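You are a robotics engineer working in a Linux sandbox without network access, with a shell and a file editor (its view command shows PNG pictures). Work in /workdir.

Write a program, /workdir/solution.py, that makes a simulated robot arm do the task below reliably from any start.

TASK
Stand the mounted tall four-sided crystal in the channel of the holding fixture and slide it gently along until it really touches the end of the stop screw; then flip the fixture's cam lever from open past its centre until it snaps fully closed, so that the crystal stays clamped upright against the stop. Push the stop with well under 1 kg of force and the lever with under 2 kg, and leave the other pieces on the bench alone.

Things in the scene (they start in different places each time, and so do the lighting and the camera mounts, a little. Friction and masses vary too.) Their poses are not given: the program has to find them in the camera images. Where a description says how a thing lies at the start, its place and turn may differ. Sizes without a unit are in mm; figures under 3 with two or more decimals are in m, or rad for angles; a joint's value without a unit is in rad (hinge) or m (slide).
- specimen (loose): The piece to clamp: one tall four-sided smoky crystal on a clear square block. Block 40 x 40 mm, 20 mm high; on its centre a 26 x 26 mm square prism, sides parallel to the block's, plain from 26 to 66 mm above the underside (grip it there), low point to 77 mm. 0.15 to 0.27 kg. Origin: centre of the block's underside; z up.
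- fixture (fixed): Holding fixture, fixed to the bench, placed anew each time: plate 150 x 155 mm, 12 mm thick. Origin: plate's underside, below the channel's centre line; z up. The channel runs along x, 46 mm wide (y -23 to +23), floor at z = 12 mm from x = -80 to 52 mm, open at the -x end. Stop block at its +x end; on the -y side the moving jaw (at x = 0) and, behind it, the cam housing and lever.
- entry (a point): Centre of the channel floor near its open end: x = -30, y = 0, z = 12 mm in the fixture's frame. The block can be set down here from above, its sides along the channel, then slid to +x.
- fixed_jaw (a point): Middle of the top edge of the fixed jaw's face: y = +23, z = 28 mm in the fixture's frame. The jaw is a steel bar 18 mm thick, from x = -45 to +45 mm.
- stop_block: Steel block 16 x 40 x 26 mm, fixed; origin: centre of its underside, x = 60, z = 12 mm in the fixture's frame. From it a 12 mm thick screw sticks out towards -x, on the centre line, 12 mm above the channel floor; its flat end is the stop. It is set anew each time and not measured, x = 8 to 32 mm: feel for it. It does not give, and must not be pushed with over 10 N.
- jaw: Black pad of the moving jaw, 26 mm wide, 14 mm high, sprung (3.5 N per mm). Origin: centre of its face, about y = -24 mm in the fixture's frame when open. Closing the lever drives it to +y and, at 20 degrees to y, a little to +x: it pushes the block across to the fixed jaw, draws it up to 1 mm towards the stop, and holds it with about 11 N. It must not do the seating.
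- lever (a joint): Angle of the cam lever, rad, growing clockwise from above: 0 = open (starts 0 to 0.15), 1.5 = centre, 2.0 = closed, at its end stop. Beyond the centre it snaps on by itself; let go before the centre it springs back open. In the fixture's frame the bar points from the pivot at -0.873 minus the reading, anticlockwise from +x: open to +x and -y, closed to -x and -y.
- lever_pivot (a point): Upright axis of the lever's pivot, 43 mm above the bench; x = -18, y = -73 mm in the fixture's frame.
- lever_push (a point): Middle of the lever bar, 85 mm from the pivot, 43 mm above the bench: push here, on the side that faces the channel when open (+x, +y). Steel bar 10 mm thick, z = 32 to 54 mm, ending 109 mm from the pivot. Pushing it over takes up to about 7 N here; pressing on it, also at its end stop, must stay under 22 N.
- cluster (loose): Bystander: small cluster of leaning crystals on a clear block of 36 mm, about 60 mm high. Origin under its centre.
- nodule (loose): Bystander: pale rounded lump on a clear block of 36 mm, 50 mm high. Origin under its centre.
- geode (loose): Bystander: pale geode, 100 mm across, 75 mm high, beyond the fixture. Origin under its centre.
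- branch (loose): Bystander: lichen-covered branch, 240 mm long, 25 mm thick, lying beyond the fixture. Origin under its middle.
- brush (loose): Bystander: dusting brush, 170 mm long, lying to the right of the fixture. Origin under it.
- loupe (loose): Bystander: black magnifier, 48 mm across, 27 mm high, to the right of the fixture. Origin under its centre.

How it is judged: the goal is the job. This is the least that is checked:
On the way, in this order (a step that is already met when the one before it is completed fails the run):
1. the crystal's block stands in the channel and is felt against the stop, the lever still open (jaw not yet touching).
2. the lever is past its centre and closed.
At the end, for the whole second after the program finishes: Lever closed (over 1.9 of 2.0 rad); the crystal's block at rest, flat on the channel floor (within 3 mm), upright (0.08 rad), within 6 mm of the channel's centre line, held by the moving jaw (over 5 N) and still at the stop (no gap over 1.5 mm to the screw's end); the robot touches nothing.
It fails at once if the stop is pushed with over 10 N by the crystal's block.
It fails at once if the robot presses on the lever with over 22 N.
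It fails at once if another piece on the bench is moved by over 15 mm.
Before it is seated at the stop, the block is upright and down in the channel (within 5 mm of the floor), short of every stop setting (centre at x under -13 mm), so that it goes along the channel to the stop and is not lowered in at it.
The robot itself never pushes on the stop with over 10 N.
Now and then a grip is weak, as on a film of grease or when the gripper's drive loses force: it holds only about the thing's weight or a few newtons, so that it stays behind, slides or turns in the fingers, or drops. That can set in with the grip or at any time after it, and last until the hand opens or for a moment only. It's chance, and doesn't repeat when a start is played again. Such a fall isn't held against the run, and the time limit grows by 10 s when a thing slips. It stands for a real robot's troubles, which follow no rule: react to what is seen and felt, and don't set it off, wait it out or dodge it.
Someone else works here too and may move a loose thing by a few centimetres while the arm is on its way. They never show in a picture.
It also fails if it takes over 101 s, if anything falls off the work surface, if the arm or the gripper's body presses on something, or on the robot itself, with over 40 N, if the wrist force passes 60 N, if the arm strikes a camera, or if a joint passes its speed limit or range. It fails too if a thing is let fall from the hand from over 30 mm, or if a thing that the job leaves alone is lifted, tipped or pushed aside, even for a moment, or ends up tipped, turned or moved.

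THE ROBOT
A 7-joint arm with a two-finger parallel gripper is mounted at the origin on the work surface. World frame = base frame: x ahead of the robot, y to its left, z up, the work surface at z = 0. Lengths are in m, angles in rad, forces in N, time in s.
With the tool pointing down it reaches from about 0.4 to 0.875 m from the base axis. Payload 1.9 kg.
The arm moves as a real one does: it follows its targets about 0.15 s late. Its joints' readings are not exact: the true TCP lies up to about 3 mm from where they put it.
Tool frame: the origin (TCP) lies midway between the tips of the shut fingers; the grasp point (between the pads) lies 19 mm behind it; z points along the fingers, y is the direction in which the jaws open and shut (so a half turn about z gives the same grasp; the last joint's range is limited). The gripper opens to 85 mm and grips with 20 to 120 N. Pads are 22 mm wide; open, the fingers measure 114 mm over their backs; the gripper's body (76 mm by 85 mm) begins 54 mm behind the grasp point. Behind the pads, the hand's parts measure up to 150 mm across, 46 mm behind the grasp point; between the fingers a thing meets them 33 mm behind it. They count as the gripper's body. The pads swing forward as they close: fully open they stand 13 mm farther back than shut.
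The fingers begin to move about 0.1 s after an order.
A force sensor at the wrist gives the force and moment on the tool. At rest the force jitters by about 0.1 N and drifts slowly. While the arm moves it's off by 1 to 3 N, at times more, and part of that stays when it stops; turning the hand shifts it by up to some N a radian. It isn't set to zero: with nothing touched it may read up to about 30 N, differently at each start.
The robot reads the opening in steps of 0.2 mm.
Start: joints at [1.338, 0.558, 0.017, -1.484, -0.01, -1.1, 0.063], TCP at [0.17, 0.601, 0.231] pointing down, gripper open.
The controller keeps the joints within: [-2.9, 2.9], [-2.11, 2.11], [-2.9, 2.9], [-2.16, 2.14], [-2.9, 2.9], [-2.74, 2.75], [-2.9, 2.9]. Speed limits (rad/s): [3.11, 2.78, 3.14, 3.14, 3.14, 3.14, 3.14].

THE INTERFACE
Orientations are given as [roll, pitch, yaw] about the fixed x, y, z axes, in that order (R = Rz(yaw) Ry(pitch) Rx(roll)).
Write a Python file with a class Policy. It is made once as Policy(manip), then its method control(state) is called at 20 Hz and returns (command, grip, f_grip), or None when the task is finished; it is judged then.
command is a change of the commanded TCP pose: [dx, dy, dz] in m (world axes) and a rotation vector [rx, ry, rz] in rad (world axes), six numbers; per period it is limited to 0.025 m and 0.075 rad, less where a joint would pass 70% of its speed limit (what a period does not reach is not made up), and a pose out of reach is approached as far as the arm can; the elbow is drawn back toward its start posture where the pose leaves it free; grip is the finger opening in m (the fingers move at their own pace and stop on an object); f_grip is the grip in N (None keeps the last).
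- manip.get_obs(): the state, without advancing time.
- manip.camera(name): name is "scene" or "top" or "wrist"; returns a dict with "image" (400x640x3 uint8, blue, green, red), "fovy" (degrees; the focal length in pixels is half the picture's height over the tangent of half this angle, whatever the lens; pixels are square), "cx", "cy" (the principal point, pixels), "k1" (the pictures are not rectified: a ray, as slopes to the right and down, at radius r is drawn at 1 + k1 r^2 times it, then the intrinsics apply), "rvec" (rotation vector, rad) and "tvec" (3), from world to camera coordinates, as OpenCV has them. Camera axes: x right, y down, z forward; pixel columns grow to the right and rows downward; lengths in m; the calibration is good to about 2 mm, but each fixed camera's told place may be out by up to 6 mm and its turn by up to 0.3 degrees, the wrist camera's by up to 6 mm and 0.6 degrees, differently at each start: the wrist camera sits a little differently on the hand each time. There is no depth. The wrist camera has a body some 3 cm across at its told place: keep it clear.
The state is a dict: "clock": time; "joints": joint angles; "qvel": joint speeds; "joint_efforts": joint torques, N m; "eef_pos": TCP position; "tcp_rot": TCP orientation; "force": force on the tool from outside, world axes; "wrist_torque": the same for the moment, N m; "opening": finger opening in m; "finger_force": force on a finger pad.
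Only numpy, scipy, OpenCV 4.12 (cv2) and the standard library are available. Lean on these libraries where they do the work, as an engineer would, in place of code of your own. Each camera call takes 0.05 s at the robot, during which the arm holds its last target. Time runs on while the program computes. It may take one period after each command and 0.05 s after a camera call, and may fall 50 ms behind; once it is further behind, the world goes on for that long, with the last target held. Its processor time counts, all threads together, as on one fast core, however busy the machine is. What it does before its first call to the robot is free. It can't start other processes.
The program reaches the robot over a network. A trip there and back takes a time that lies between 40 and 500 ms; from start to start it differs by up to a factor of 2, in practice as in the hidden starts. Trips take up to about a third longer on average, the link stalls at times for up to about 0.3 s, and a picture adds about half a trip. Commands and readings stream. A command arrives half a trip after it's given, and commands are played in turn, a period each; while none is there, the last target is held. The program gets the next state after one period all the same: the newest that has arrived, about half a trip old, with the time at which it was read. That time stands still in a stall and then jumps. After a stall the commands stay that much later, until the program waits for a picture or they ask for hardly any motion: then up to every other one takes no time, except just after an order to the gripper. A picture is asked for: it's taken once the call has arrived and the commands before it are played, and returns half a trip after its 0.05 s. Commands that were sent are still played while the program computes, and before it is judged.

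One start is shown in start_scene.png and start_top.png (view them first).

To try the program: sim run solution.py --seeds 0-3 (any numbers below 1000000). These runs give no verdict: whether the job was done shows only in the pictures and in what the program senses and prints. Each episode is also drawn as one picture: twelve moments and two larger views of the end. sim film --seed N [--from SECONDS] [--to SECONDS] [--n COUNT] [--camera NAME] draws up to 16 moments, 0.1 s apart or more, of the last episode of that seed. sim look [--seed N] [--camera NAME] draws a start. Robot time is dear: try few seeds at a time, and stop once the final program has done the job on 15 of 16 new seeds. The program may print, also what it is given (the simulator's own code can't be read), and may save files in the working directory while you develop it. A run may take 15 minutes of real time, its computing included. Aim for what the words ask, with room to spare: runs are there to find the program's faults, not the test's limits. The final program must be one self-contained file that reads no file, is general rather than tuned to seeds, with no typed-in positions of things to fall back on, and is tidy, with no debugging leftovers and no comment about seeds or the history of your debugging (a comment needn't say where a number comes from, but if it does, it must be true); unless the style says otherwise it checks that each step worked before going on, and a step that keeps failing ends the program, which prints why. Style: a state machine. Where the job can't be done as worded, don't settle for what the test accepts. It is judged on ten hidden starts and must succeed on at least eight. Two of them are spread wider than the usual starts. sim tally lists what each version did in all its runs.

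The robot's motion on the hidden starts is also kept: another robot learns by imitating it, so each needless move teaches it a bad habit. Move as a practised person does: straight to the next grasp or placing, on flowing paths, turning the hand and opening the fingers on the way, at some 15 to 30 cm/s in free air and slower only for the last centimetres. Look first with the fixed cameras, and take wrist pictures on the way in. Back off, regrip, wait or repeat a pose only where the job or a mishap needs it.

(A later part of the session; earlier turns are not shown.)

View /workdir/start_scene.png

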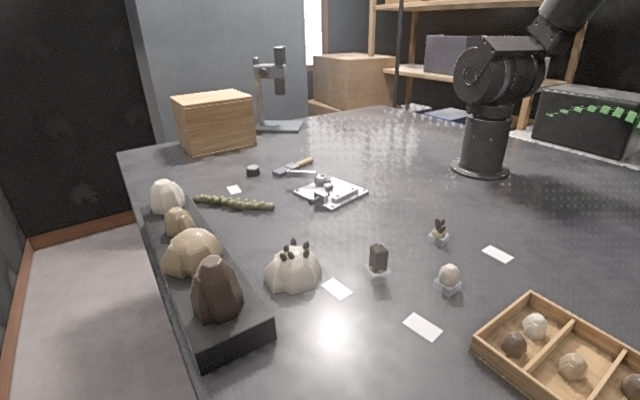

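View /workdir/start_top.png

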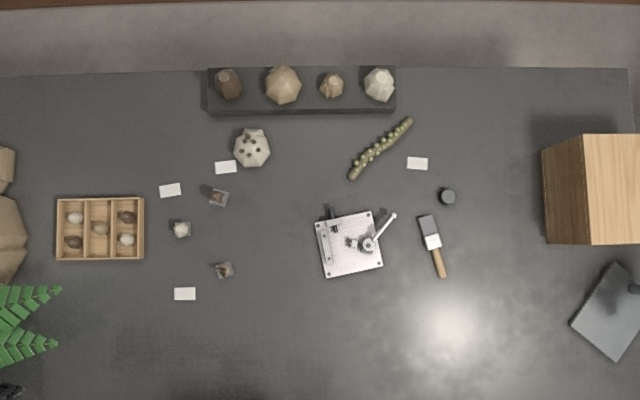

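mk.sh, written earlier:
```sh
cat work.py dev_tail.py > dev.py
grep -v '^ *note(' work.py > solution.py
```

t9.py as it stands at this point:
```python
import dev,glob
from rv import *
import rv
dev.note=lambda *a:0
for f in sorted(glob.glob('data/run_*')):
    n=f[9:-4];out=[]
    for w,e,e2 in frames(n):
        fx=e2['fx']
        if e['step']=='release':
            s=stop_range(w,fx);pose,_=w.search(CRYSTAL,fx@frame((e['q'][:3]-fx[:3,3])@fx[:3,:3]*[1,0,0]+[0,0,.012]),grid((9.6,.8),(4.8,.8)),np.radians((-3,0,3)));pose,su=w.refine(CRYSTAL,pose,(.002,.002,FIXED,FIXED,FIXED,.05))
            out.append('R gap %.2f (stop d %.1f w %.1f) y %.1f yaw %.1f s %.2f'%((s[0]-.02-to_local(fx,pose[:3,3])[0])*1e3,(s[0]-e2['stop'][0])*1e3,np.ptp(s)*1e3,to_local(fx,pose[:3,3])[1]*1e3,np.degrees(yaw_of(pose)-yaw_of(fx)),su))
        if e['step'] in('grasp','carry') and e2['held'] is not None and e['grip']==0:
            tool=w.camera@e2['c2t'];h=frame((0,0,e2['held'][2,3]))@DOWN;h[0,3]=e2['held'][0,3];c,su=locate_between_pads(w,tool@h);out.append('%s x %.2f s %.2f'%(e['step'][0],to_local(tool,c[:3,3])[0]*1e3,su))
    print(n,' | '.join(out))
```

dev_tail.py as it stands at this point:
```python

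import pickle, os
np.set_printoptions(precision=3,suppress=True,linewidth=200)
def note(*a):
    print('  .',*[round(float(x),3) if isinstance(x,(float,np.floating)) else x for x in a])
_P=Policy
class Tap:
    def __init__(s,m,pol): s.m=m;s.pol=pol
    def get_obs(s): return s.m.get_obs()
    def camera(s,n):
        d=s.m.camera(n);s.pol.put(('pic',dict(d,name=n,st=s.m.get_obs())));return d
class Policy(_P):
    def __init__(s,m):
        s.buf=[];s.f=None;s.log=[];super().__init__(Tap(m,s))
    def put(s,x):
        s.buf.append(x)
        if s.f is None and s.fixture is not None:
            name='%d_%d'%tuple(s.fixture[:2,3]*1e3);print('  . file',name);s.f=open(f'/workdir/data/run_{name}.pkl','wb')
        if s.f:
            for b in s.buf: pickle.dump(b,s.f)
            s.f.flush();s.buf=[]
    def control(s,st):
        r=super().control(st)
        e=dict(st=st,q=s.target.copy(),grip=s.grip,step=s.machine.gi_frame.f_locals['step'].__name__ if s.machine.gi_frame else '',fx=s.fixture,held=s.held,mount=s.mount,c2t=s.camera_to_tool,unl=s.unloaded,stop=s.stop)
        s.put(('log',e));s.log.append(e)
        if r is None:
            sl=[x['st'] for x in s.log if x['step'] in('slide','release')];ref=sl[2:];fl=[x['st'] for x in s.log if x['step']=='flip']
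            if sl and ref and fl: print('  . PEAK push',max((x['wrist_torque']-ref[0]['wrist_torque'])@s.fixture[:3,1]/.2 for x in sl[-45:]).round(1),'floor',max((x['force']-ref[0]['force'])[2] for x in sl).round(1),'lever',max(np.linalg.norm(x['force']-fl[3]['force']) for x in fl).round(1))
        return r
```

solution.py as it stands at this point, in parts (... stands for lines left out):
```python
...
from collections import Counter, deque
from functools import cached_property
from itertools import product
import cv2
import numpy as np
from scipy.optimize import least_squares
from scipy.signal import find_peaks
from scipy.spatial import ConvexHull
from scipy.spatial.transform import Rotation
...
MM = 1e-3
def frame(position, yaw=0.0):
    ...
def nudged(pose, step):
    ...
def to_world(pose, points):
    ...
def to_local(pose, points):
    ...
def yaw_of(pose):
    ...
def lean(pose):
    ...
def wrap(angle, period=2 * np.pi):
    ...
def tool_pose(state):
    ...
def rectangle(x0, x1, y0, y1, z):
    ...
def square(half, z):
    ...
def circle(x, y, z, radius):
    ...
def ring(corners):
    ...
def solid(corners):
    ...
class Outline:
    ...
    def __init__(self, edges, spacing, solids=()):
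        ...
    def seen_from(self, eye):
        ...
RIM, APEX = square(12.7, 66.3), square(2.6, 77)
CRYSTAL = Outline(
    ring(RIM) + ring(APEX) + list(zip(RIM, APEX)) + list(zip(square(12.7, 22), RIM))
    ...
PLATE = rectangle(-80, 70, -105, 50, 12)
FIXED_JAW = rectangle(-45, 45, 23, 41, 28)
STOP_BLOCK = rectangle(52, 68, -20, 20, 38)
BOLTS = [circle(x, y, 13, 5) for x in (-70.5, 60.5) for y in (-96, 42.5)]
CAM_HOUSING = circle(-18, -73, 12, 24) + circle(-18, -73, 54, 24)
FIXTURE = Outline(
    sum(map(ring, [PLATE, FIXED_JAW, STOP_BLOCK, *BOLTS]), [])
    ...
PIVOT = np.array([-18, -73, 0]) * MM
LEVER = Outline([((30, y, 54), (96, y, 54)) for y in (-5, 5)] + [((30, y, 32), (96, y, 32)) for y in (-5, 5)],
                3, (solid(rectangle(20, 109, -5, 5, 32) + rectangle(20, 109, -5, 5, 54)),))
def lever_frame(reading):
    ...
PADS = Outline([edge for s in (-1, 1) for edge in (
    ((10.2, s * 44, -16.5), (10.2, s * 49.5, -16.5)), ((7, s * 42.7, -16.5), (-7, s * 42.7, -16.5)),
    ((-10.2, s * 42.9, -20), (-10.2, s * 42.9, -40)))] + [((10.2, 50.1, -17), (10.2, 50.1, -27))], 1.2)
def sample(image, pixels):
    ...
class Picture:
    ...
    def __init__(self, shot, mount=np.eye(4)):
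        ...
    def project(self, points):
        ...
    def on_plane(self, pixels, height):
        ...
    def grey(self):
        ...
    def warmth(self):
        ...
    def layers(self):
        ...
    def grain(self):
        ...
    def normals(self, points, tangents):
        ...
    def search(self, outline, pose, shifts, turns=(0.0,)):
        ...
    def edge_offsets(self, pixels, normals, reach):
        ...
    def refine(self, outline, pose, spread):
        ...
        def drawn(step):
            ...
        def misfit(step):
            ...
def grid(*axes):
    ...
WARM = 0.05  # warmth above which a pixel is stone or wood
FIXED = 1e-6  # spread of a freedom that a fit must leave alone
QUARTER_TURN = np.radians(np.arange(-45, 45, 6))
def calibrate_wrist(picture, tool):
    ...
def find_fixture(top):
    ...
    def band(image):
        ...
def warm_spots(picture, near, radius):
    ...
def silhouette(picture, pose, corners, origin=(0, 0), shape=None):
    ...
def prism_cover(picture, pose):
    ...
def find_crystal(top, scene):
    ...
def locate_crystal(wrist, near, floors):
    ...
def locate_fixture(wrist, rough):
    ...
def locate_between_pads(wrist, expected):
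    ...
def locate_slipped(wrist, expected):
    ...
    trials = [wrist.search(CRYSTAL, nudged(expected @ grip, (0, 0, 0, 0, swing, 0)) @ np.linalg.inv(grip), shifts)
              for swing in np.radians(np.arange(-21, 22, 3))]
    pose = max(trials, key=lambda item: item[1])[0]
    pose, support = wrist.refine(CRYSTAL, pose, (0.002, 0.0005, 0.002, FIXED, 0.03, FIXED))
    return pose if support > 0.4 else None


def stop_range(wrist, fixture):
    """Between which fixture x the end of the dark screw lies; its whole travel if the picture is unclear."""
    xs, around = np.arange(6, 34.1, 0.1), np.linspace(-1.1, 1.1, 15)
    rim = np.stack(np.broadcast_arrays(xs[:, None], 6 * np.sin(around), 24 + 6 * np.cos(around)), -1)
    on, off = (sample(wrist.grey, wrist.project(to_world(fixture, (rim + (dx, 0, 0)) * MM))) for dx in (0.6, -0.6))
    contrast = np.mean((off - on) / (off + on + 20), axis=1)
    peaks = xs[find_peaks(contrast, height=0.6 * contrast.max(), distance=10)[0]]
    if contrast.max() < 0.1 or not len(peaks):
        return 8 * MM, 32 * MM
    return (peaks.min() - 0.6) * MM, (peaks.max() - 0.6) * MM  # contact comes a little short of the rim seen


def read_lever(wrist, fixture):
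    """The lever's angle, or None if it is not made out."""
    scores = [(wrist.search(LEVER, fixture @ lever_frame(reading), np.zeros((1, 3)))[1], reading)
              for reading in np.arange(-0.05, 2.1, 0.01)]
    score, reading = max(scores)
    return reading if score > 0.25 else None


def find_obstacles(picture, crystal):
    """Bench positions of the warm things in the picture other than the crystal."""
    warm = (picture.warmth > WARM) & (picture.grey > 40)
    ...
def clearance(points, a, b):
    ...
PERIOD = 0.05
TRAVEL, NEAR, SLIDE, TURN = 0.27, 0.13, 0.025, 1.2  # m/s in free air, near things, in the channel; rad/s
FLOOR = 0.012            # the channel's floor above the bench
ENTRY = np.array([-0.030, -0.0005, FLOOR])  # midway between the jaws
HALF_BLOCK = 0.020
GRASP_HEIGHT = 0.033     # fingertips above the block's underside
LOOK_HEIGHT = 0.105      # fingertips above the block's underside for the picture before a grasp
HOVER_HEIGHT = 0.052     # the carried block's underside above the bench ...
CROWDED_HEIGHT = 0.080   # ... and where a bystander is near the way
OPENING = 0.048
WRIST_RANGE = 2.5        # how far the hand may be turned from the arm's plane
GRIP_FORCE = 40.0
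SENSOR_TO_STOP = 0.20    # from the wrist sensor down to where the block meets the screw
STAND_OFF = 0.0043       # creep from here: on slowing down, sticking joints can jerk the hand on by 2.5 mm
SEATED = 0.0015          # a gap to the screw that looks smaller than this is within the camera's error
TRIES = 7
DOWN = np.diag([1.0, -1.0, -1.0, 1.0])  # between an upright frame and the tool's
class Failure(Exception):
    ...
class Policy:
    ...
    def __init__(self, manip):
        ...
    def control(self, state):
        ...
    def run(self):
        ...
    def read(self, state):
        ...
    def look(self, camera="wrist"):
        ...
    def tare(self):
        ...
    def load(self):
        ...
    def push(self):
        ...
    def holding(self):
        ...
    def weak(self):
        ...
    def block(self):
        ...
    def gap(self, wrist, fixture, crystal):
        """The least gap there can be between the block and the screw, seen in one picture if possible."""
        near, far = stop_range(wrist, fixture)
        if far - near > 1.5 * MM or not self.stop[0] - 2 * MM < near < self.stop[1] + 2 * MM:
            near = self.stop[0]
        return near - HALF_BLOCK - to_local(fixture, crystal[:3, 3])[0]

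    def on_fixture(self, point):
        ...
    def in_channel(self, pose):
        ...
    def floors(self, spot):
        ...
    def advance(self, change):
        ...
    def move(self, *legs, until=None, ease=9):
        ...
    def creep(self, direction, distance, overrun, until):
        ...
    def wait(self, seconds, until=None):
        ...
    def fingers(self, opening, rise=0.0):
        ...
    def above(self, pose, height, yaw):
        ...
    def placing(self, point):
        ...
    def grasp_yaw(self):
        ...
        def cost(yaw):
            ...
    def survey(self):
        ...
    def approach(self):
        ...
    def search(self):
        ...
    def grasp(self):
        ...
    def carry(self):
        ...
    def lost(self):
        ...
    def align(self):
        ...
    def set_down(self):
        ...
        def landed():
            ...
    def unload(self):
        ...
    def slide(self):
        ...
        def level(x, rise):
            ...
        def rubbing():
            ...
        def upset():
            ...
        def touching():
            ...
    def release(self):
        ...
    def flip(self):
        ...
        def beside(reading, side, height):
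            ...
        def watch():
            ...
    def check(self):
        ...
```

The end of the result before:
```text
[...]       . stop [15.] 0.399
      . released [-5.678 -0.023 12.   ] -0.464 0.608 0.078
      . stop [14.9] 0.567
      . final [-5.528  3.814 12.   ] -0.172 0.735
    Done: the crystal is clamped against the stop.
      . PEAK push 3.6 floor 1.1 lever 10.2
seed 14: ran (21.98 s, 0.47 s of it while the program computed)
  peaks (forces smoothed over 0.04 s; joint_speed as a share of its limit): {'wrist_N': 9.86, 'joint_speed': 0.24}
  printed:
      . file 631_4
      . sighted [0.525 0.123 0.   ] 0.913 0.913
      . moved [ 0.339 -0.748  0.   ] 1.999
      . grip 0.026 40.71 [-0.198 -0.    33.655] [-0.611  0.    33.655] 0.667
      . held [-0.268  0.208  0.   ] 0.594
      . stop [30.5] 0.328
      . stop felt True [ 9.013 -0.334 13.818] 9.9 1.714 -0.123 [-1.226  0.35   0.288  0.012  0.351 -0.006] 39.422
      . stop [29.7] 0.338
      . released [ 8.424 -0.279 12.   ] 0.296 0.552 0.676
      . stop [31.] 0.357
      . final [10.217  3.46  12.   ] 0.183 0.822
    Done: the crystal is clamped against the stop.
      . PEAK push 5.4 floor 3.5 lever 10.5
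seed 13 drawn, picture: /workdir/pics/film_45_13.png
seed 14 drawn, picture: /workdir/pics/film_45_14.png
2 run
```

```bash
cd /workdir; cat > inj_tail.py <<'E'

_Q=Policy
class Policy(_Q):
    n=0
    def control(s,st):
        r=super().control(st)
        if r is None: return r
        if s.log[-1]['step']=='carry' and s.grip==0: s.n+=1
        if WHEN<=s.n<WHEN+LEN:
            if s.log[-1]['step']!='carry': s.n+=1
            print('  . INJ',st['clock'],st['opening'],st['eef_pos']) if s.n==WHEN else 0
            return r[0],0.031 if s.grip==0 else s.grip,r[2]
        return r
E
(cat dev.py inj_tail.py; echo "WHEN,LEN=1,14") > inj1.py; (cat dev.py inj_tail.py; echo "WHEN,LEN=16,8") > inj2.py
sim run inj1.py --seeds 18 | grep -v -E "\. fixture|delay|carry \[|lever 2"; sim run inj2.py --seeds 19 | grep -v -E "\. fixture|delay|carry \[|lever 2"
```

```text
seed 18: ran (96.39 s, 0.57 s of it while the program computed)
  peaks (forces smoothed over 0.04 s; joint_speed as a share of its limit): {'wrist_N': 18.92, 'joint_speed': 0.16}; upsets: ['specimen was moved 35 mm at 3.8 s']
  printed:
      . STATE survey 0.0
      . STATE approach 1.208
      . file 551_-4
      . sighted [ 0.552  0.21  -0.   ] 0.762 0.752
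      . moved [27.774 18.049 -0.   ] -1.163
      . STATE grasp 4.65
      . grip 0.026 44.947 [-0.187  0.    33.045] [-1.907  0.    33.045] 0.667
      . STATE carry 6.825
      . INJ 6.325 0.04796 [0.553 0.21  0.035]
    8.1 s: the crystal slipped out of the fingers
      . STATE approach 8.05
      . sighted [0.551 0.21  0.   ] 0.89 0.885
      . moved [-1.034 -0.329  0.   ] -0.106
      . STATE grasp 9.775
      . grip 0.026 40.619 [-0.472 -0.    33.935] [-1.359  0.    33.935] 0.604
      . STATE carry 11.783
      . STATE align 13.358
      . held [0.646 0.283 0.   ] 0.708
      . stop [ 7.2  9.5 11.7 18.5 32.3] 0.206
      . STATE slide 13.892
      . stop felt False [13.595 -0.451 13.772] -13.4 0.048 -0.203 [-0.01  -0.258  2.12   0.04   0.009  0.019] 39.471
    51.5 s: the stop was not felt
      . STATE release 51.45
      . stop [31.3] 0.445
      . released [ 9.429 -0.206 12.   ] -1.565 0.54 1.271
      . STATE grasp 52.225
      . grip 0.026 41.112 [-1.068 -0.    33.906] [-1.192  0.    33.906] 0.589
      . STATE unload 53.583
      . STATE slide 54.267
      . stop felt True [10.243 -0.83  13.847] -13.4 1.975 -0.054 [-1.767  0.46   1.138  0.081  0.394  0.009] 40.686
      . STATE release 89.175
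      . stop [31.4] 0.404
      . released [10.347 -0.177 12.   ] -0.887 0.597 0.453
      . STATE flip 89.942
      . STATE check 94.15
      . stop [32.8] 0.585
      . final [12.206  3.115 12.   ] -0.006 0.788
    Done: the crystal is clamped against the stop.
      . PEAK push 4.0 floor 2.7 lever 10.8
seed 18 drawn, picture: /workdir/pics/film_46_18.png
1 run
seed 19: ran (18.19 s, 0.82 s of it while the program computed)
  peaks (forces smoothed over 0.04 s; joint_speed as a share of its limit): {'wrist_N': 21.91, 'joint_speed': 0.17}
  printed:
      . STATE survey 0.0
      . STATE approach 1.767
      . file 638_30
      . sighted [0.543 0.278 0.   ] 0.759 0.756
      . moved [-0.41  -1.663  0.   ] 1.261
      . STATE grasp 5.067
      . grip 0.026 43.282 [-0.315  0.    33.228] [-1.548  0.    33.228] 0.592
      . STATE carry 7.283
      . INJ 8.0583 0.02552 [0.541 0.277 0.04 ]
      . STATE align 9.0
    9.6 s: the crystal slipped out of the fingers
      . STATE approach 9.625
      . sighted [ 0.636  0.22  -0.   ] 0.335 0
      . sighted [ 0.482  0.326 -0.   ] 0.308 0
      . sighted [ 0.605  0.154 -0.   ] 0.421 0
    11.8 s: the crystal is not standing where it was seen
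      . STATE search 11.758
      . sighted [ 0.64   0.219 -0.   ] 0.505 0
      . sighted [ 0.606  0.147 -0.   ] 0.5 0
      . sighted [ 0.601  0.157 -0.   ] 0.489 0
    Stopped: the crystal is nowhere to be seen standing.
seed 19 drawn, picture: /workdir/pics/film_47_19.png
1 run
```

```bash
cd /workdir; python3 pv.py 551_-4; cat pv.py rv.py
```

View /workdir/m.png

View /workdir/pics/film_47_19.png

```text
import sys,cv2,numpy as np
from lg import load
P,L=load(sys.argv[1]);im=[p['image'] for p in P[3:]][:12];im+=[im[0]*0]*(-len(im)%3)
cv2.imwrite('m.png',np.vstack([np.hstack(im[i:i+3]) for i in range(0,len(im),3)]))
import sys
from dev import *
from lg import load
import t
def frames(n):
    P,L=load(n);m=L[-1]['mount'];T=np.array([e['st']['clock'] for e in L])
    for p in P[3:]:
        i=np.searchsorted(T,p['st']['clock']-1e-6)
        yield Picture(p,m),L[max(i-2,0)],L[min(i,len(L)-1)]
if __name__=='__main__':
  A=[]
  for n in sys.argv[1:]:
    for w,e,e2 in frames(n):
        if e['step'] not in('release','carry','align') : continue
        fx=e2['fx'];im=w.image.astype('u1');z=5
        c=w.project(to_world(fx,[e2['stop'][0]-.008,0,.03]))-[55,45]
        im=cv2.warpAffine(im,np.array([[z,0,-c[0]*z],[0,z,-c[1]*z]]),(110*z,130*z),flags=cv2.INTER_CUBIC)
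        a=np.linspace(-1.5,1.5,9)
        for q in (w.project(to_world(fx,np.c_[0*a+e2['stop'][0],.006*np.sin(a),.024+.006*np.cos(a)]))-c)*z: cv2.circle(im,tuple(q.round().astype(int)),2,(0,255,0),-1)
        if e['step']=='release':
            f2=locate_fixture(w,fx);print(to_local(fx,f2[:3,3])*1e3,stop_range(w,f2),stop_range(w,fx))
            pose,_=w.search(CRYSTAL,fx@frame((e2['stop'][0]-.02,0,.012)),grid((9.6,.8),(4.8,.8)));pose,s=w.refine(CRYSTAL,pose,(.002,.002,FIXED,FIXED,FIXED,.05))
            pts,_=CRYSTAL.seen_from(to_local(pose,w.eye))
            for q in (w.project(to_world(pose,pts))-c)*z: cv2.circle(im,tuple(q.round().astype(int)),1,(0,0,255),-1)
        cv2.putText(im,n+' '+e['step'],(5,20),0,.6,(0,255,255));A.append(im)
  A=A[:12];A+=[A[0]*0]*(-len(A)%4)
  cv2.imwrite('m.png',np.vstack([np.hstack(A[i:i+4]) for i in range(0,len(A),4)]))
```

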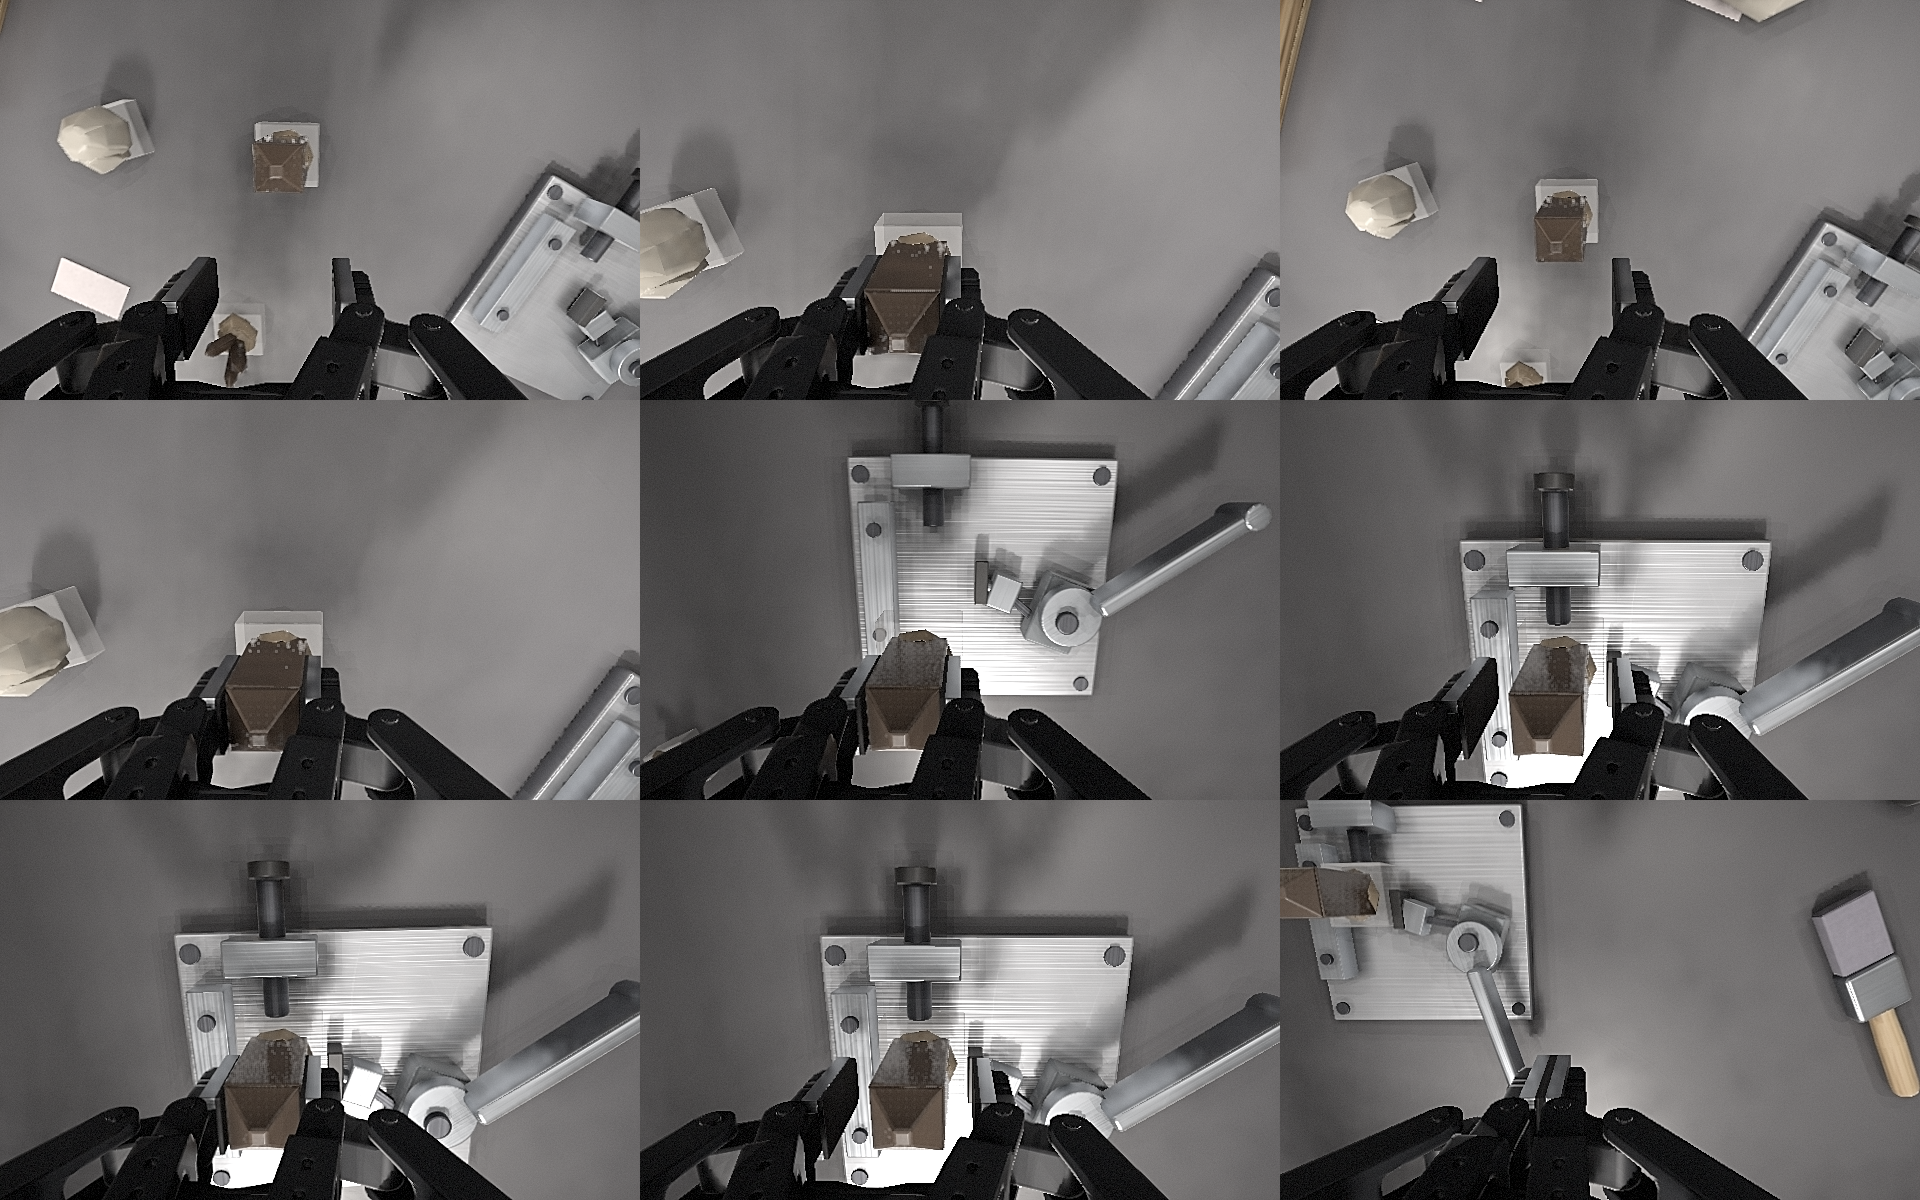

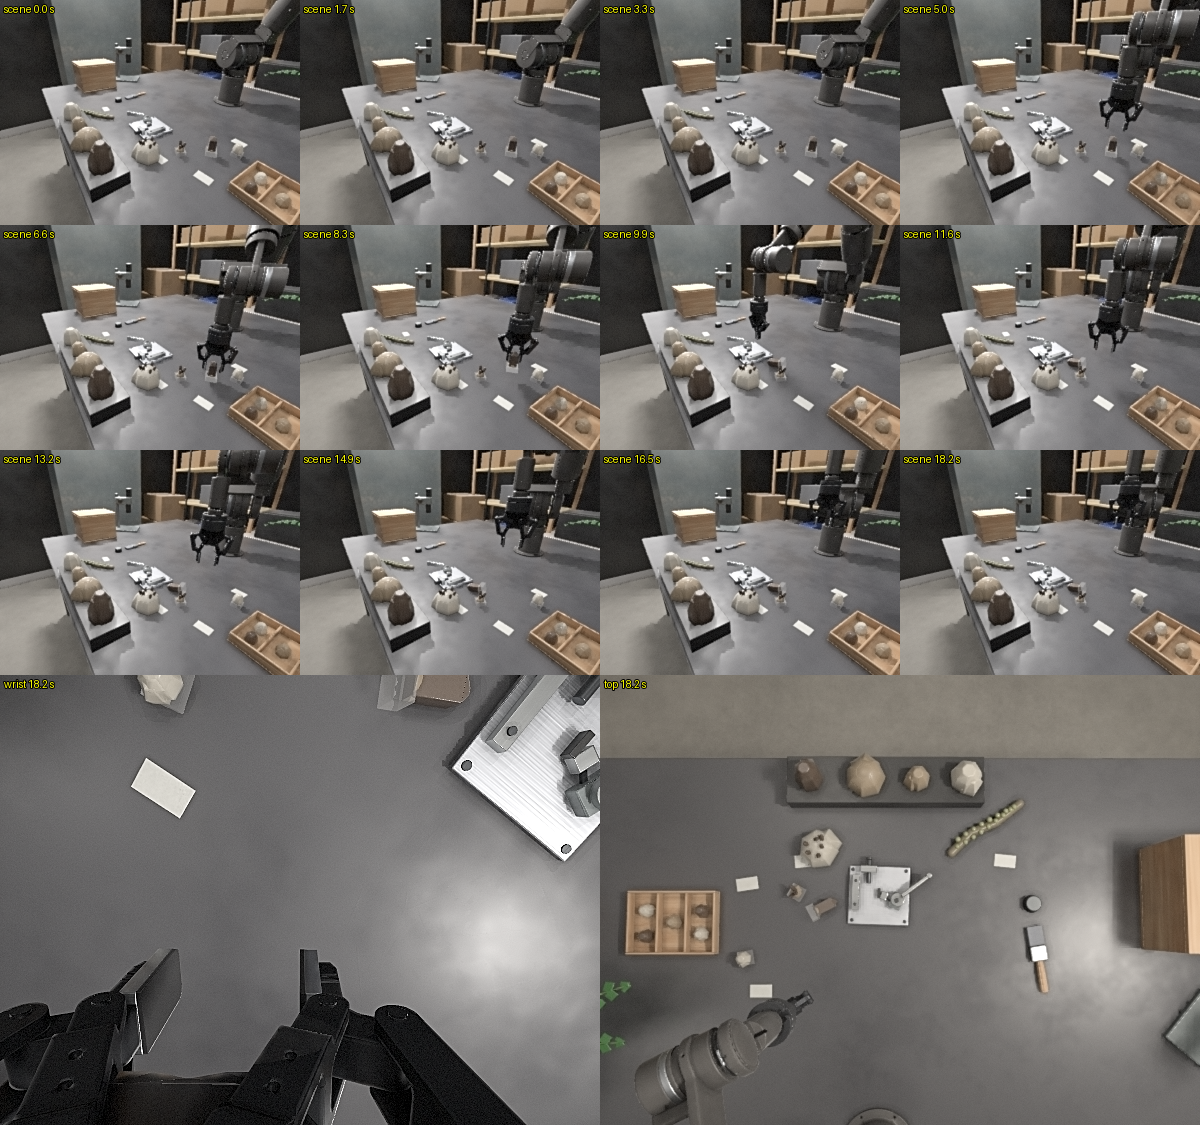

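```bash
cd /workdir; cat > t10.py <<'E'
import dev,glob,pickle
from rv import *
dev.note=lambda *a:0
D=[]
for f in sorted(glob.glob('data/run_*')):
    n=f[9:-4]
    try: fr=list(frames(n))
    except Exception as ex: print(n,ex);continue
    for w,e,e2 in fr:
        fx=e2['fx']
        k=e['step']
        if k in('carry','align') and e['grip']==0 and np.linalg.norm(to_local(fx,e['q'][:3])[:2]-[-.03,0])<.02 or k in('release','flip'):
            if k=='flip':
                fx=locate_fixture(w,fx)
                if fx is None: continue
            w.image=w.image.astype('u1');w.__dict__.pop('layers',None);w.__dict__.pop('grain',None);w.__dict__.pop('warmth',None);w.__dict__.pop('grey',None)
            D.append((n,k,w.image,w.focal,w.centre,w.k1,w.camera,fx))
pickle.dump(D,open('stops.pkl','wb'));print(len(D))
E
python3 t10.py; cat > t11.py <<'E'
import dev,pickle
from dev import *
dev.note=lambda *a:0
def pics():
    for n,k,im,f,c,k1,cam,fx in pickle.load(open('stops.pkl','rb')):
        w=Picture.__new__(Picture);w.image=im.astype('f4');w.focal=f;w.centre=c;w.k1=k1;w.camera=cam;w.eye=cam[:3,3]
        yield n,k,w,fx
if __name__=='__main__':
    A=[]
    for n,k,w,fx in pics():
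        if k not in('carry','align'):continue
        xs,ys=np.arange(0,52,.2),np.arange(14,-14,-.2)
        im=sample(w.image,w.project(to_world(fx,np.stack(np.broadcast_arrays(xs[::-1,None],ys,27),-1)*MM))).astype('u1')
        r=stop_range(w,fx)
        for x in r: cv2.line(im,(0,int((52-x*1e3-.6)*5)),(20,int((52-x*1e3-.6)*5)),(0,255,0))
        cv2.putText(im,n,(2,12),0,.45,(0,255,255));A.append(im)
    A+=[A[0]*0]*(-len(A)%12);cv2.imwrite('m.png',np.vstack([np.hstack(A[i:i+12]) for i in range(0,len(A),12)]))
E
python3 t11.py
```

View /workdir/m.png

```text
59
```

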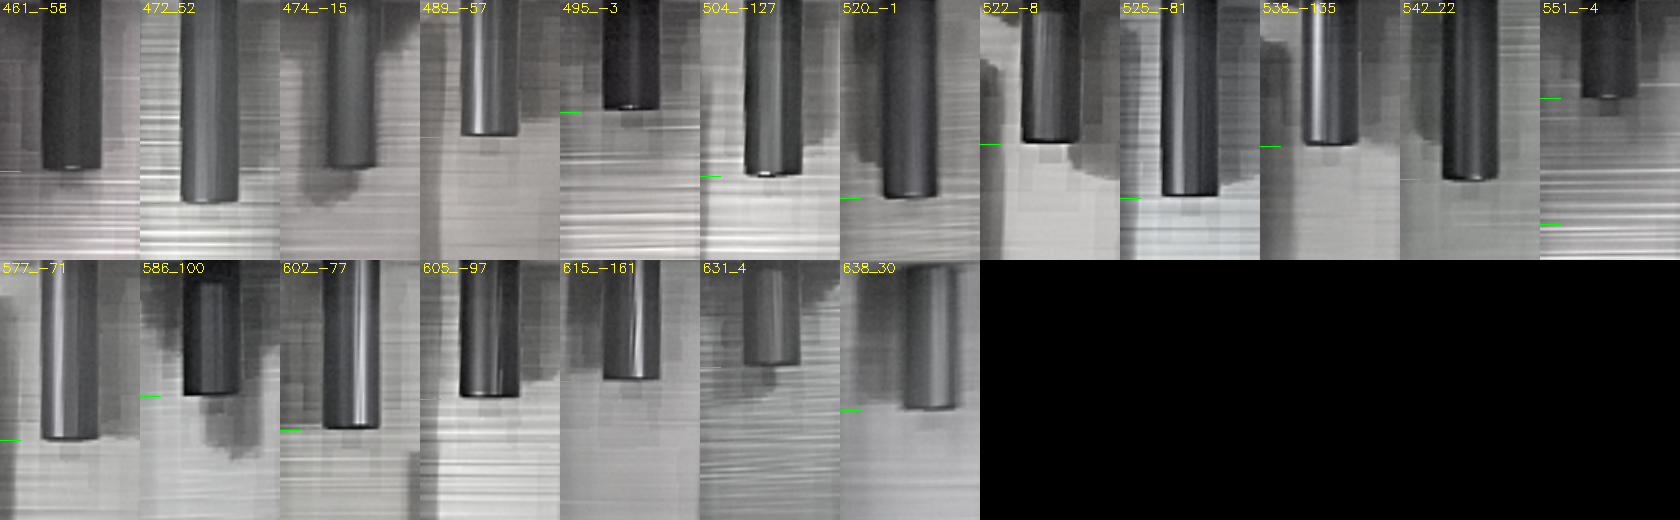

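```bash
cd /workdir; cat > t12.py <<'E'
from t11 import *
def prof(w,fx):
    xs, around = np.arange(6, 34.1, 0.1), np.linspace(-1.1, 1.1, 15)
    rim = np.stack(np.broadcast_arrays(xs[:, None], 6 * np.sin(around), 24 + 6 * np.cos(around)), -1)
    def c(dxs,dy=0):
        on,off=(np.mean([sample(w.grey,w.project(to_world(fx,(rim+(s*dx,dy,0))*MM))) for dx in dxs],0) for s in(1,-1))
        return np.mean((off-on)/(off+on+20),1)
    return xs,c([.6]),c([.6,1.2,1.8,2.4,3.]),np.minimum(c([.6],12),c([.6],-12)).clip(0)
R=[]
for n,k,w,fx in pics():
    xs,f,b,l=prof(w,fx);o=[]
    pk=find_peaks(f,distance=10)[0]
    for sc in (f,f*0+b,f-l,np.sqrt(f.clip(0)*b.clip(0)),np.minimum(f-l,b)):
        v=sc[pk];i=np.argsort(-v);o.append((xs[pk[i[0]]],v[i[0]],v[i[1]]/v[i[0]],xs[pk[i[1]]]))
    print('%-9s %-8s'%(n,k),' | '.join('%4.1f %.2f %.2f %4.1f'%a for a in o));R.append(o)
R=np.array(R);print(np.sort(R[:,:,2],0)[-5:],R[:,:,1].min(0))
E
python3 t12.py
```

```text
461_-58   carry    17.8 0.27 0.31 12.4 | 17.8 0.30 0.72 19.3 | 17.8 0.25 0.26 14.5 | 17.8 0.29 0.31 16.4 | 17.8 0.25 0.26 14.5
461_-58   release  17.3 0.36 0.18 12.1 | 17.3 0.32 0.71 18.9 | 17.3 0.36 0.16 12.1 | 17.3 0.34 0.24 18.9 | 17.3 0.32 0.18 12.1
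461_-58   release  17.5 0.35 0.29 15.7 | 17.5 0.34 0.65 15.7 | 17.5 0.33 0.19  7.9 | 17.5 0.34 0.44 15.7 | 17.5 0.33 0.05 15.7
461_-58   flip     18.4 0.61 0.07 12.4 | 18.4 0.49 0.27 21.0 | 18.4 0.33 0.13 12.4 | 18.4 0.55 0.03  7.0 | 18.4 0.33 0.05  7.0
472_52    carry    11.3 0.32 0.39  6.2 | 11.3 0.31 0.29 14.0 | 11.3 0.32 0.12  8.1 | 11.3 0.32 0.25  6.2 | 11.3 0.31 0.13  8.1
472_52    release  11.3 0.42 0.38  6.9 | 11.3 0.31 0.65 12.9 | 11.3 0.29 0.09  6.9 | 11.3 0.36 0.24  6.9 | 11.3 0.29 0.09  6.9
472_52    release  11.0 0.47 0.20  8.9 | 11.0 0.39 0.45  8.9 | 11.0 0.45 0.06  6.3 | 11.0 0.43 0.30  8.9 | 11.0 0.39 0.02 29.9
472_52    flip     11.6 0.49 0.17  8.2 | 11.6 0.47 0.04 14.6 | 11.6 0.21 0.34  8.2 | 11.6 0.48 0.00  8.2 | 11.6 0.21 -0.01 33.3
474_-15   carry    18.2 0.30 0.25 13.8 | 18.2 0.21 0.49 12.0 | 18.2 0.25 0.22 12.0 | 18.2 0.25 0.32 12.0 | 18.2 0.21 0.26 12.0
474_-15   release  17.6 0.33 0.14  8.0 | 17.6 0.30 0.55 15.7 | 17.6 0.32 0.14  8.0 | 17.6 0.32 0.23 15.7 | 17.6 0.30 0.04 14.0
474_-15   flip     17.8 0.27 0.04  7.2 | 17.8 0.26 0.30 20.2 | 17.8 0.24 0.04  7.2 | 17.8 0.27 0.05  7.2 | 17.8 0.24 0.04  7.2
489_-57   carry    24.5 0.46 0.17 21.1 | 24.5 0.25 0.51 23.0 | 24.5 0.45 0.15 21.1 | 24.5 0.34 0.13 21.1 | 24.5 0.25 0.10 21.1
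489_-57   release  23.8 0.30 0.27 21.9 | 23.8 0.23 0.73 21.9 | 23.8 0.30 0.14 14.1 | 23.8 0.26 0.45 21.9 | 23.8 0.23 0.03 21.9
489_-57   flip     24.3 0.25 0.50 22.5 | 24.3 0.30 0.63 22.5 | 24.3 0.13 0.82 22.5 | 24.3 0.28 0.56 22.5 | 24.3 0.13 0.82 22.5
495_-3    carry    29.6 0.54 0.30  9.3 | 29.6 0.43 0.71 31.4 | 29.6 0.45 0.14 26.9 | 29.6 0.48 0.18  9.3 | 29.6 0.43 0.15 26.9
495_-3    release  29.6 0.55 0.15 19.7 | 29.6 0.53 0.62 31.0 | 29.6 0.55 0.15 19.7 | 29.6 0.54 0.25 27.4 | 29.6 0.53 0.09 27.4
495_-3    flip     30.5 0.67 0.03 26.7 | 30.5 0.54 0.01 16.2 | 30.5 0.36 0.06 26.7 | 30.5 0.60 0.02 16.2 | 30.5 0.36 0.01 16.2
504_-127  carry    16.8 0.47 0.23 12.8 | 16.8 0.42 0.46 15.1 | 16.8 0.46 0.11 12.8 | 16.8 0.44 0.22 15.1 | 16.8 0.42 0.10 12.8
504_-127  release  16.5 0.56 0.11  6.6 | 16.5 0.50 0.05 19.4 | 16.5 0.56 0.11  6.6 | 16.5 0.53 0.04 30.0 | 16.5 0.50 0.03 30.0
504_-127  flip     17.1 0.47 0.05 11.2 | 17.1 0.41 0.66 18.6 | 17.1 0.16 0.16 11.2 | 17.1 0.44 0.00  7.9 | 17.1 0.16 -0.05 22.6
520_-1    carry    12.3 0.48 0.10  6.4 | 12.3 0.38 0.53 14.3 | 12.3 0.48 0.07  8.3 | 12.3 0.43 0.15 10.6 | 12.3 0.38 0.08  8.3
520_-1    release  11.8 0.38 0.40 10.8 | 11.8 0.36 0.90 10.8 | 11.8 0.37 0.26 10.8 | 11.8 0.37 0.60 10.8 | 11.8 0.36 0.26 10.8
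520_-1    flip     12.8 0.40 0.06 33.6 | 12.8 0.43 0.03 29.0 | 12.8 0.20 0.12 33.6 | 12.8 0.41 0.04 29.0 | 12.8 0.20 0.07 29.0
522_-8    carry    23.1 0.72 0.07 19.7 | 23.1 0.48 0.12 17.8 | 23.1 0.68 0.07 19.7 | 23.1 0.59 0.08 19.7 | 23.1 0.48 0.10 19.7
522_-8    release  22.7 0.63 0.08 10.6 | 22.7 0.50 0.52 21.1 | 22.7 0.63 0.08 10.6 | 22.7 0.56 0.11 21.1 | 22.7 0.50 0.01 25.3
522_-8    flip     22.7 0.44 0.19 21.0 | 22.7 0.42 0.54 21.0 | 22.7 0.29 0.28 21.0 | 22.7 0.43 0.32 21.0 | 22.7 0.29 0.28 21.0
525_-81   carry    12.4 0.76 0.09  9.0 | 12.4 0.47 0.52 14.6 | 12.4 0.70 0.07  9.0 | 12.4 0.60 0.05  9.0 | 12.4 0.47 0.03  9.0
525_-81   release  12.1 0.57 0.10 10.2 | 12.1 0.48 0.50 13.9 | 12.1 0.56 0.06  7.6 | 12.1 0.52 0.22 10.2 | 12.1 0.48 -0.01 22.9
525_-81   flip     12.1 0.65 0.26  9.5 | 12.1 0.48 0.59 13.9 | 12.1 0.42 0.26  9.5 | 12.1 0.56 0.02 25.8 | 12.1 0.42 0.02 25.8
538_-135  carry    22.8 0.52 0.05 18.7 | 22.8 0.35 0.34 20.8 | 22.8 0.46 0.06 18.7 | 22.8 0.43 0.05 18.7 | 22.8 0.35 0.06 18.7
538_-135  release  22.5 0.52 0.12 12.8 | 22.5 0.37 0.58 20.9 | 22.5 0.52 0.12 12.8 | 22.5 0.44 0.21 20.9 | 22.5 0.37 0.02 20.9
538_-135  flip     23.0 0.57 0.07 11.7 | 23.0 0.43 0.58 24.3 | 23.0 0.44 0.09 11.7 | 23.0 0.49 0.07 20.9 | 23.0 0.43 0.06  6.7
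542_22    carry    16.1 0.48 0.06 10.3 | 16.1 0.42 0.08 12.1 | 16.1 0.46 0.06 10.3 | 16.1 0.45 0.07 10.3 | 16.1 0.42 0.07 10.3
542_22    release  15.9 0.47 0.23 13.9 | 15.9 0.44 0.59 17.6 | 15.9 0.47 0.15 13.9 | 15.9 0.45 0.36 13.9 | 15.9 0.44 0.16 13.9
542_22    flip     15.8 0.61 0.07 32.7 | 15.8 0.48 0.63 17.8 | 15.8 0.50 0.09 32.7 | 15.8 0.54 0.06 13.8 | 15.8 0.48 0.06 13.8
551_-4    carry    32.3 0.21 0.80 18.5 | 32.3 0.23 0.71 30.7 | 32.3 0.18 0.47 28.9 | 32.3 0.22 0.52 18.5 | 32.3 0.18 0.47 28.9
551_-4    release  31.3 0.44 0.24 28.9 | 31.3 0.40 0.67 32.8 | 31.3 0.44 0.08 14.4 | 31.3 0.42 0.31 28.9 | 31.3 0.40 0.05 28.9
551_-4    release  31.4 0.40 0.31 29.2 | 31.4 0.39 0.59 33.0 | 31.4 0.38 0.17 19.4 | 31.4 0.40 0.39 29.2 | 31.4 0.38 0.09 29.2
551_-4    flip     32.8 0.58 0.06 12.7 | 32.8 0.51 0.03 12.7 | 32.8 0.23 0.15 12.7 | 32.8 0.55 0.04 12.7 | 32.8 0.23 0.06 12.7
577_-71   carry    15.9 0.51 0.09 12.0 | 15.9 0.32 0.47 14.2 | 15.9 0.47 0.09 12.0 | 15.9 0.40 0.08 12.0 | 15.9 0.32 0.07 12.0
577_-71   release  15.0 0.40 0.03 10.8 | 15.0 0.31 0.26 17.0 | 15.0 0.40 0.03 10.8 | 15.0 0.35 0.00  6.7 | 15.0 0.31 -0.01 25.6
577_-71   flip     14.9 0.57 0.08  6.5 | 14.9 0.44 0.06 17.6 | 14.9 0.52 0.09  6.5 | 14.9 0.50 0.04 17.6 | 14.9 0.44 0.03 28.5
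586_100   carry    24.7 0.60 0.11 14.8 | 24.7 0.40 0.39 22.8 | 24.7 0.59 0.10 21.1 | 24.7 0.49 0.16 14.8 | 24.7 0.40 0.14 14.8
586_100   release  24.6 0.64 0.05 12.9 | 24.6 0.49 0.19 22.1 | 24.6 0.64 0.05 12.9 | 24.6 0.56 0.05 18.5 | 24.6 0.49 0.04 32.0
586_100   release  24.6 0.60 0.07 13.0 | 24.6 0.45 0.37 22.6 | 24.6 0.60 0.07 13.0 | 24.6 0.52 0.05 27.3 | 24.6 0.45 0.04 17.6
586_100   release  24.5 0.61 0.04 12.4 | 24.5 0.47 0.34 22.6 | 24.5 0.61 0.04 19.5 | 24.5 0.54 0.06 19.5 | 24.5 0.47 0.06 19.5
602_-77   carry    17.9 0.64 0.10 12.9 | 17.9 0.37 0.29 20.2 | 17.9 0.60 0.09 12.9 | 17.9 0.49 0.12 12.9 | 17.9 0.37 0.13 12.9
602_-77   release  17.6 0.52 0.08 15.9 | 17.6 0.35 0.61 15.9 | 17.6 0.52 0.07  8.4 | 17.6 0.43 0.23 15.9 | 17.6 0.35 0.01 15.9
602_-77   flip     17.3 0.40 0.12 14.7 | 17.3 0.33 0.21 14.7 | 17.3 0.37 0.10 14.7 | 17.3 0.36 0.16 14.7 | 17.3 0.33 0.12 14.7
605_-97   carry    24.2 0.71 0.16 18.1 | 24.2 0.48 0.58 26.0 | 24.2 0.70 0.06 10.6 | 24.2 0.59 0.11 26.0 | 24.2 0.48 0.06 18.1
605_-97   release  23.5 0.59 0.11 21.8 | 23.5 0.50 0.60 21.8 | 23.5 0.59 0.10 12.5 | 23.5 0.54 0.26 21.8 | 23.5 0.50 0.03 21.8
605_-97   flip     24.3 0.43 0.08 11.2 | 24.3 0.52 0.07  6.9 | 24.3 0.13 0.27 11.2 | 24.3 0.47 0.07  6.9 | 24.3 0.13 0.19  6.9
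615_-161  carry    27.7 0.48 0.09 24.0 | 27.7 0.32 0.34 25.6 | 27.7 0.47 0.08 24.0 | 27.7 0.39 0.08 24.0 | 27.7 0.32 0.06 24.0
615_-161  release  27.0 0.33 0.24 25.0 | 27.0 0.26 0.71 25.0 | 27.0 0.33 0.18 25.0 | 27.0 0.29 0.41 25.0 | 27.0 0.26 0.23 25.0
615_-161  flip     27.6 0.44 0.05 21.9 | 27.6 0.38 0.63 29.3 | 27.6 0.31 0.07 21.9 | 27.6 0.41 0.00  7.4 | 27.6 0.31 -0.03  7.4
631_4     carry    30.5 0.33 0.28 26.5 | 30.5 0.18 0.49 26.5 | 30.5 0.26 0.24 26.5 | 30.5 0.25 0.37 26.5 | 30.5 0.18 0.33 26.5
631_4     release  29.7 0.34 0.19 23.4 | 29.7 0.28 0.48 27.8 | 29.7 0.34 0.19 23.4 | 29.7 0.31 0.19 27.8 | 29.7 0.28 0.15 23.4
631_4     flip     31.0 0.36 0.09 28.9 | 31.0 0.34 0.34 28.9 | 31.0 0.30 0.05 19.7 | 31.0 0.35 0.17 28.9 | 31.0 0.30 0.04 19.7
638_30    carry    21.9 0.22 0.20 23.7 | 21.9 0.18 0.76 23.7 | 21.9 0.21 0.21 23.7 | 21.9 0.20 0.39 23.7 | 21.9 0.18 0.25 23.7
[[0.382 0.709 0.266 0.436 0.264]
 [0.395 0.722 0.282 0.448 0.282]
 [0.399 0.735 0.345 0.519 0.332]
 [0.499 0.763 0.473 0.561 0.473]
 [0.797 0.898 0.824 0.599 0.824]] [0.206 0.177 0.13  0.196 0.13 ]
```

```bash
cd /workdir; python3 - <<'E'
s=open('work.py').read()
a=s.index('def stop_range');b=s.index('def read_lever')
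s=s[:a]+'''def stop_range(wrist, fixture):
    """Between which fixture x the end of the dark screw lies; its whole travel if the picture is unclear."""
    xs, around = np.arange(6, 34.1, 0.1), np.linspace(-1.1, 1.1, 15)
    rim = np.stack(np.broadcast_arrays(xs[:, None], 6 * np.sin(around), 24 + 6 * np.cos(around)), -1)

    def step(dy):
        on, off = (sample(wrist.grey, wrist.project(to_world(fixture, (rim + (dx, dy, 0)) * MM))) for dx in (0.6, -0.6))
        return np.mean((off - on) / (off + on + 20), axis=1)

    contrast = step(0) - np.minimum(step(12), step(-12)).clip(0)  # the plate's grain goes on beside the screw
    peaks = xs[find_peaks(contrast, height=0.65 * contrast.max(), distance=10)[0]]
    note("stop", peaks, contrast.max())
    if contrast.max() < 0.08 or not len(peaks):
        return 8 * MM, 32 * MM
    return (peaks.min() - 0.6) * MM, (peaks.max() - 0.6) * MM  # contact comes a little short of the rim seen


'''+s[b:]
s=s.replace('''        if far - near > 1.5 * MM or not self.stop[0] - 2 * MM < near < self.stop[1] + 2 * MM:
            near = self.stop[0]
''','''        if far - near > 1.5 * MM or not self.stop[0] - 2 * MM < near < self.stop[1] + 2 * MM:
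            near = self.stop[0]
        elif np.ptp(self.stop) > 1.5 * MM:
            self.stop = near, far
''')
open('work.py','w').write(s)
t=open('dev_tail.py').read()
t=t.replace("    def put(s,x):","""    def fingers(s,o,rise=0.):
        yield from super().fingers(o,rise)
        if o>0: yield from s.wait(.5)
    def put(s,x):""").replace("sl[-45:]","sl[-60:]")
open('dev_tail.py','w').write(t)
E
sh mk.sh; python3 - <<'E'
import os;os.chdir('/workdir')
from t11 import *
for n,k,w,fx in pics():
    r=np.array(stop_range(w,fx))*1e3
    if np.ptp(r)>0 or n=='551_-4': print(n,k,r)
E
sim run dev.py --seeds 20-23 | grep -v -E "STATE|\. fixture|carry \[|lever 2|sighted"
```

```text
489_-57 flip [21.9 23.8]
551_-4 carry [31.5 31.5]
551_-4 release [30.7 30.7]
551_-4 release [30.7 30.7]
551_-4 flip [32.8 32.8]
seed 20: ran (25.93 s, 0.53 s of it while the program computed)
  peaks (forces smoothed over 0.04 s; joint_speed as a share of its limit): {'wrist_N': 9.51, 'joint_speed': 0.33}; upsets: ['specimen was moved 26 mm at 3.9 s']
  printed:
      . delay 0.524
      . file 563_-129
      . moved [-21.247  24.693   0.   ] 5.602
      . grip 0.026 41.162 [ 0.964 -0.    32.124] [ 1.585  0.    32.124] 0.649
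      . held [-0.313  0.527  0.   ] 0.602
      . stop [20.3] 0.405
      . stop felt True [-0.83  -0.249 14.047] -0.3 1.721 -0.099 [-1.754 -0.293  0.332  0.063  0.339  0.025] 41.082
      . stop [19.7] 0.352
      . released [-0.498 -0.732 12.   ] 0.638 0.618 -0.402
      . stop [20.2] 0.329
      . final [ 0.312  3.238 12.   ] -0.712 0.745
    Done: the crystal is clamped against the stop.
      . PEAK push 3.2 floor 1.5 lever 10.0
seed 21: ran (29.2 s, 0.6 s of it while the program computed)
  peaks (forces smoothed over 0.04 s; joint_speed as a share of its limit): {'wrist_N': 14.49, 'joint_speed': 0.16}
  printed:
      . delay 0.463
      . file 650_7
      . moved [-4.07  -4.047  0.   ] -1.261
      . grip 0.026 40.831 [-0.372  0.    33.607] [-1.215  0.    33.607] 0.602
      . held [0.918 0.606 0.   ] 0.571
      . slipped [ 2.029 -0.648  3.772] 0.463 0.691
      . stop [20.3] 0.532
    8.7 s: the crystal is not held firmly
      . floor [-30.583  -0.524  15.687] [-0.244  0.03   2.29   0.059  0.033 -0.004]
      . stop [20.] 0.512
      . released [-32.144  -0.467  12.   ] 0.649 0.623 31.544
      . grip 0.026 41.384 [-0.944  0.    35.115] [ 0.204  0.    35.115] 0.576
      . stop felt True [-0.36  -0.202 13.958] -0.3 1.799 -0.06 [-1.755  0.188 -0.128 -0.006  0.368 -0.003] 41.326
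      . stop [19.7] 0.573
      . released [-0.699 -0.378 12.   ] 0.889 0.696 -0.201
      . stop [20.5] 0.307
      . final [-0.313  3.465 12.   ] 0.213 0.844
    Done: the crystal is clamped against the stop.
      . PEAK push 3.7 floor 0.1 lever 9.8
seed 22: ran (26.62 s, 0.57 s of it while the program computed)
  peaks (forces smoothed over 0.04 s; joint_speed as a share of its limit): {'wrist_N': 22.2, 'joint_speed': 0.15}
  printed:
      . delay 0.586
      . file 628_-6
      . moved [2.173 7.345 0.   ] -2.175
      . grip 0.026 42.157 [-0.089 -0.    32.938] [-0.56   0.    32.938] 0.586
      . held [0.078 0.486 0.   ] 0.534
      . stop [12.1] 0.424
      . stop felt True [-8.939 -0.274 14.042] -8.5 1.862 -0.224 [-2.081  0.103 -0.427 -0.023  0.372  0.014] 39.43
      . stop [11.3] 0.525
      . released [-10.067  -0.114  12.   ] 0.803 0.688 0.767
      . stop [12.8] 0.238
      . final [-8.269  3.292 12.   ] 0.469 0.823
    Done: the crystal is clamped against the stop.
      . PEAK push 6.8 floor 3.1 lever 9.8
seed 23: ran (24.99 s, 0.54 s of it while the program computed)
  peaks (forces smoothed over 0.04 s; joint_speed as a share of its limit): {'wrist_N': 27.3, 'joint_speed': 0.17}; upsets: ['specimen was moved 27 mm at 3.7 s']
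  printed:
      . delay 0.505
      . file 649_-20
      . moved [20.911 25.4    0.   ] -2.135
      . grip 0.026 42.153 [-0.211  0.    33.23 ] [-0.804  0.    33.23 ] 0.661
      . held [-0.283  0.426 -0.   ] 0.734
      . stop [29.9] 0.526
      . stop felt True [ 8.554 -0.302 13.444] 9.3 1.865 -0.11 [-1.398 -0.19   1.175 -0.002  0.373 -0.004] 39.434
      . stop [29.4] 0.464
      . released [ 7.761 -0.246 12.   ] 0.826 0.568 1.039
      . stop [29.4] 0.401
      . final [ 9.044  3.684 12.   ] -0.244 0.815
    Done: the crystal is clamped against the stop.
      . PEAK push 2.1 floor 2.4 lever 10.8
seed 20 drawn, picture: /workdir/pics/film_51_20.png
seed 21 drawn, picture: /workdir/pics/film_51_21.png
seed 22 drawn, picture: /workdir/pics/film_51_22.png
seed 23 drawn, picture: /workdir/pics/film_51_23.png
4 run
```

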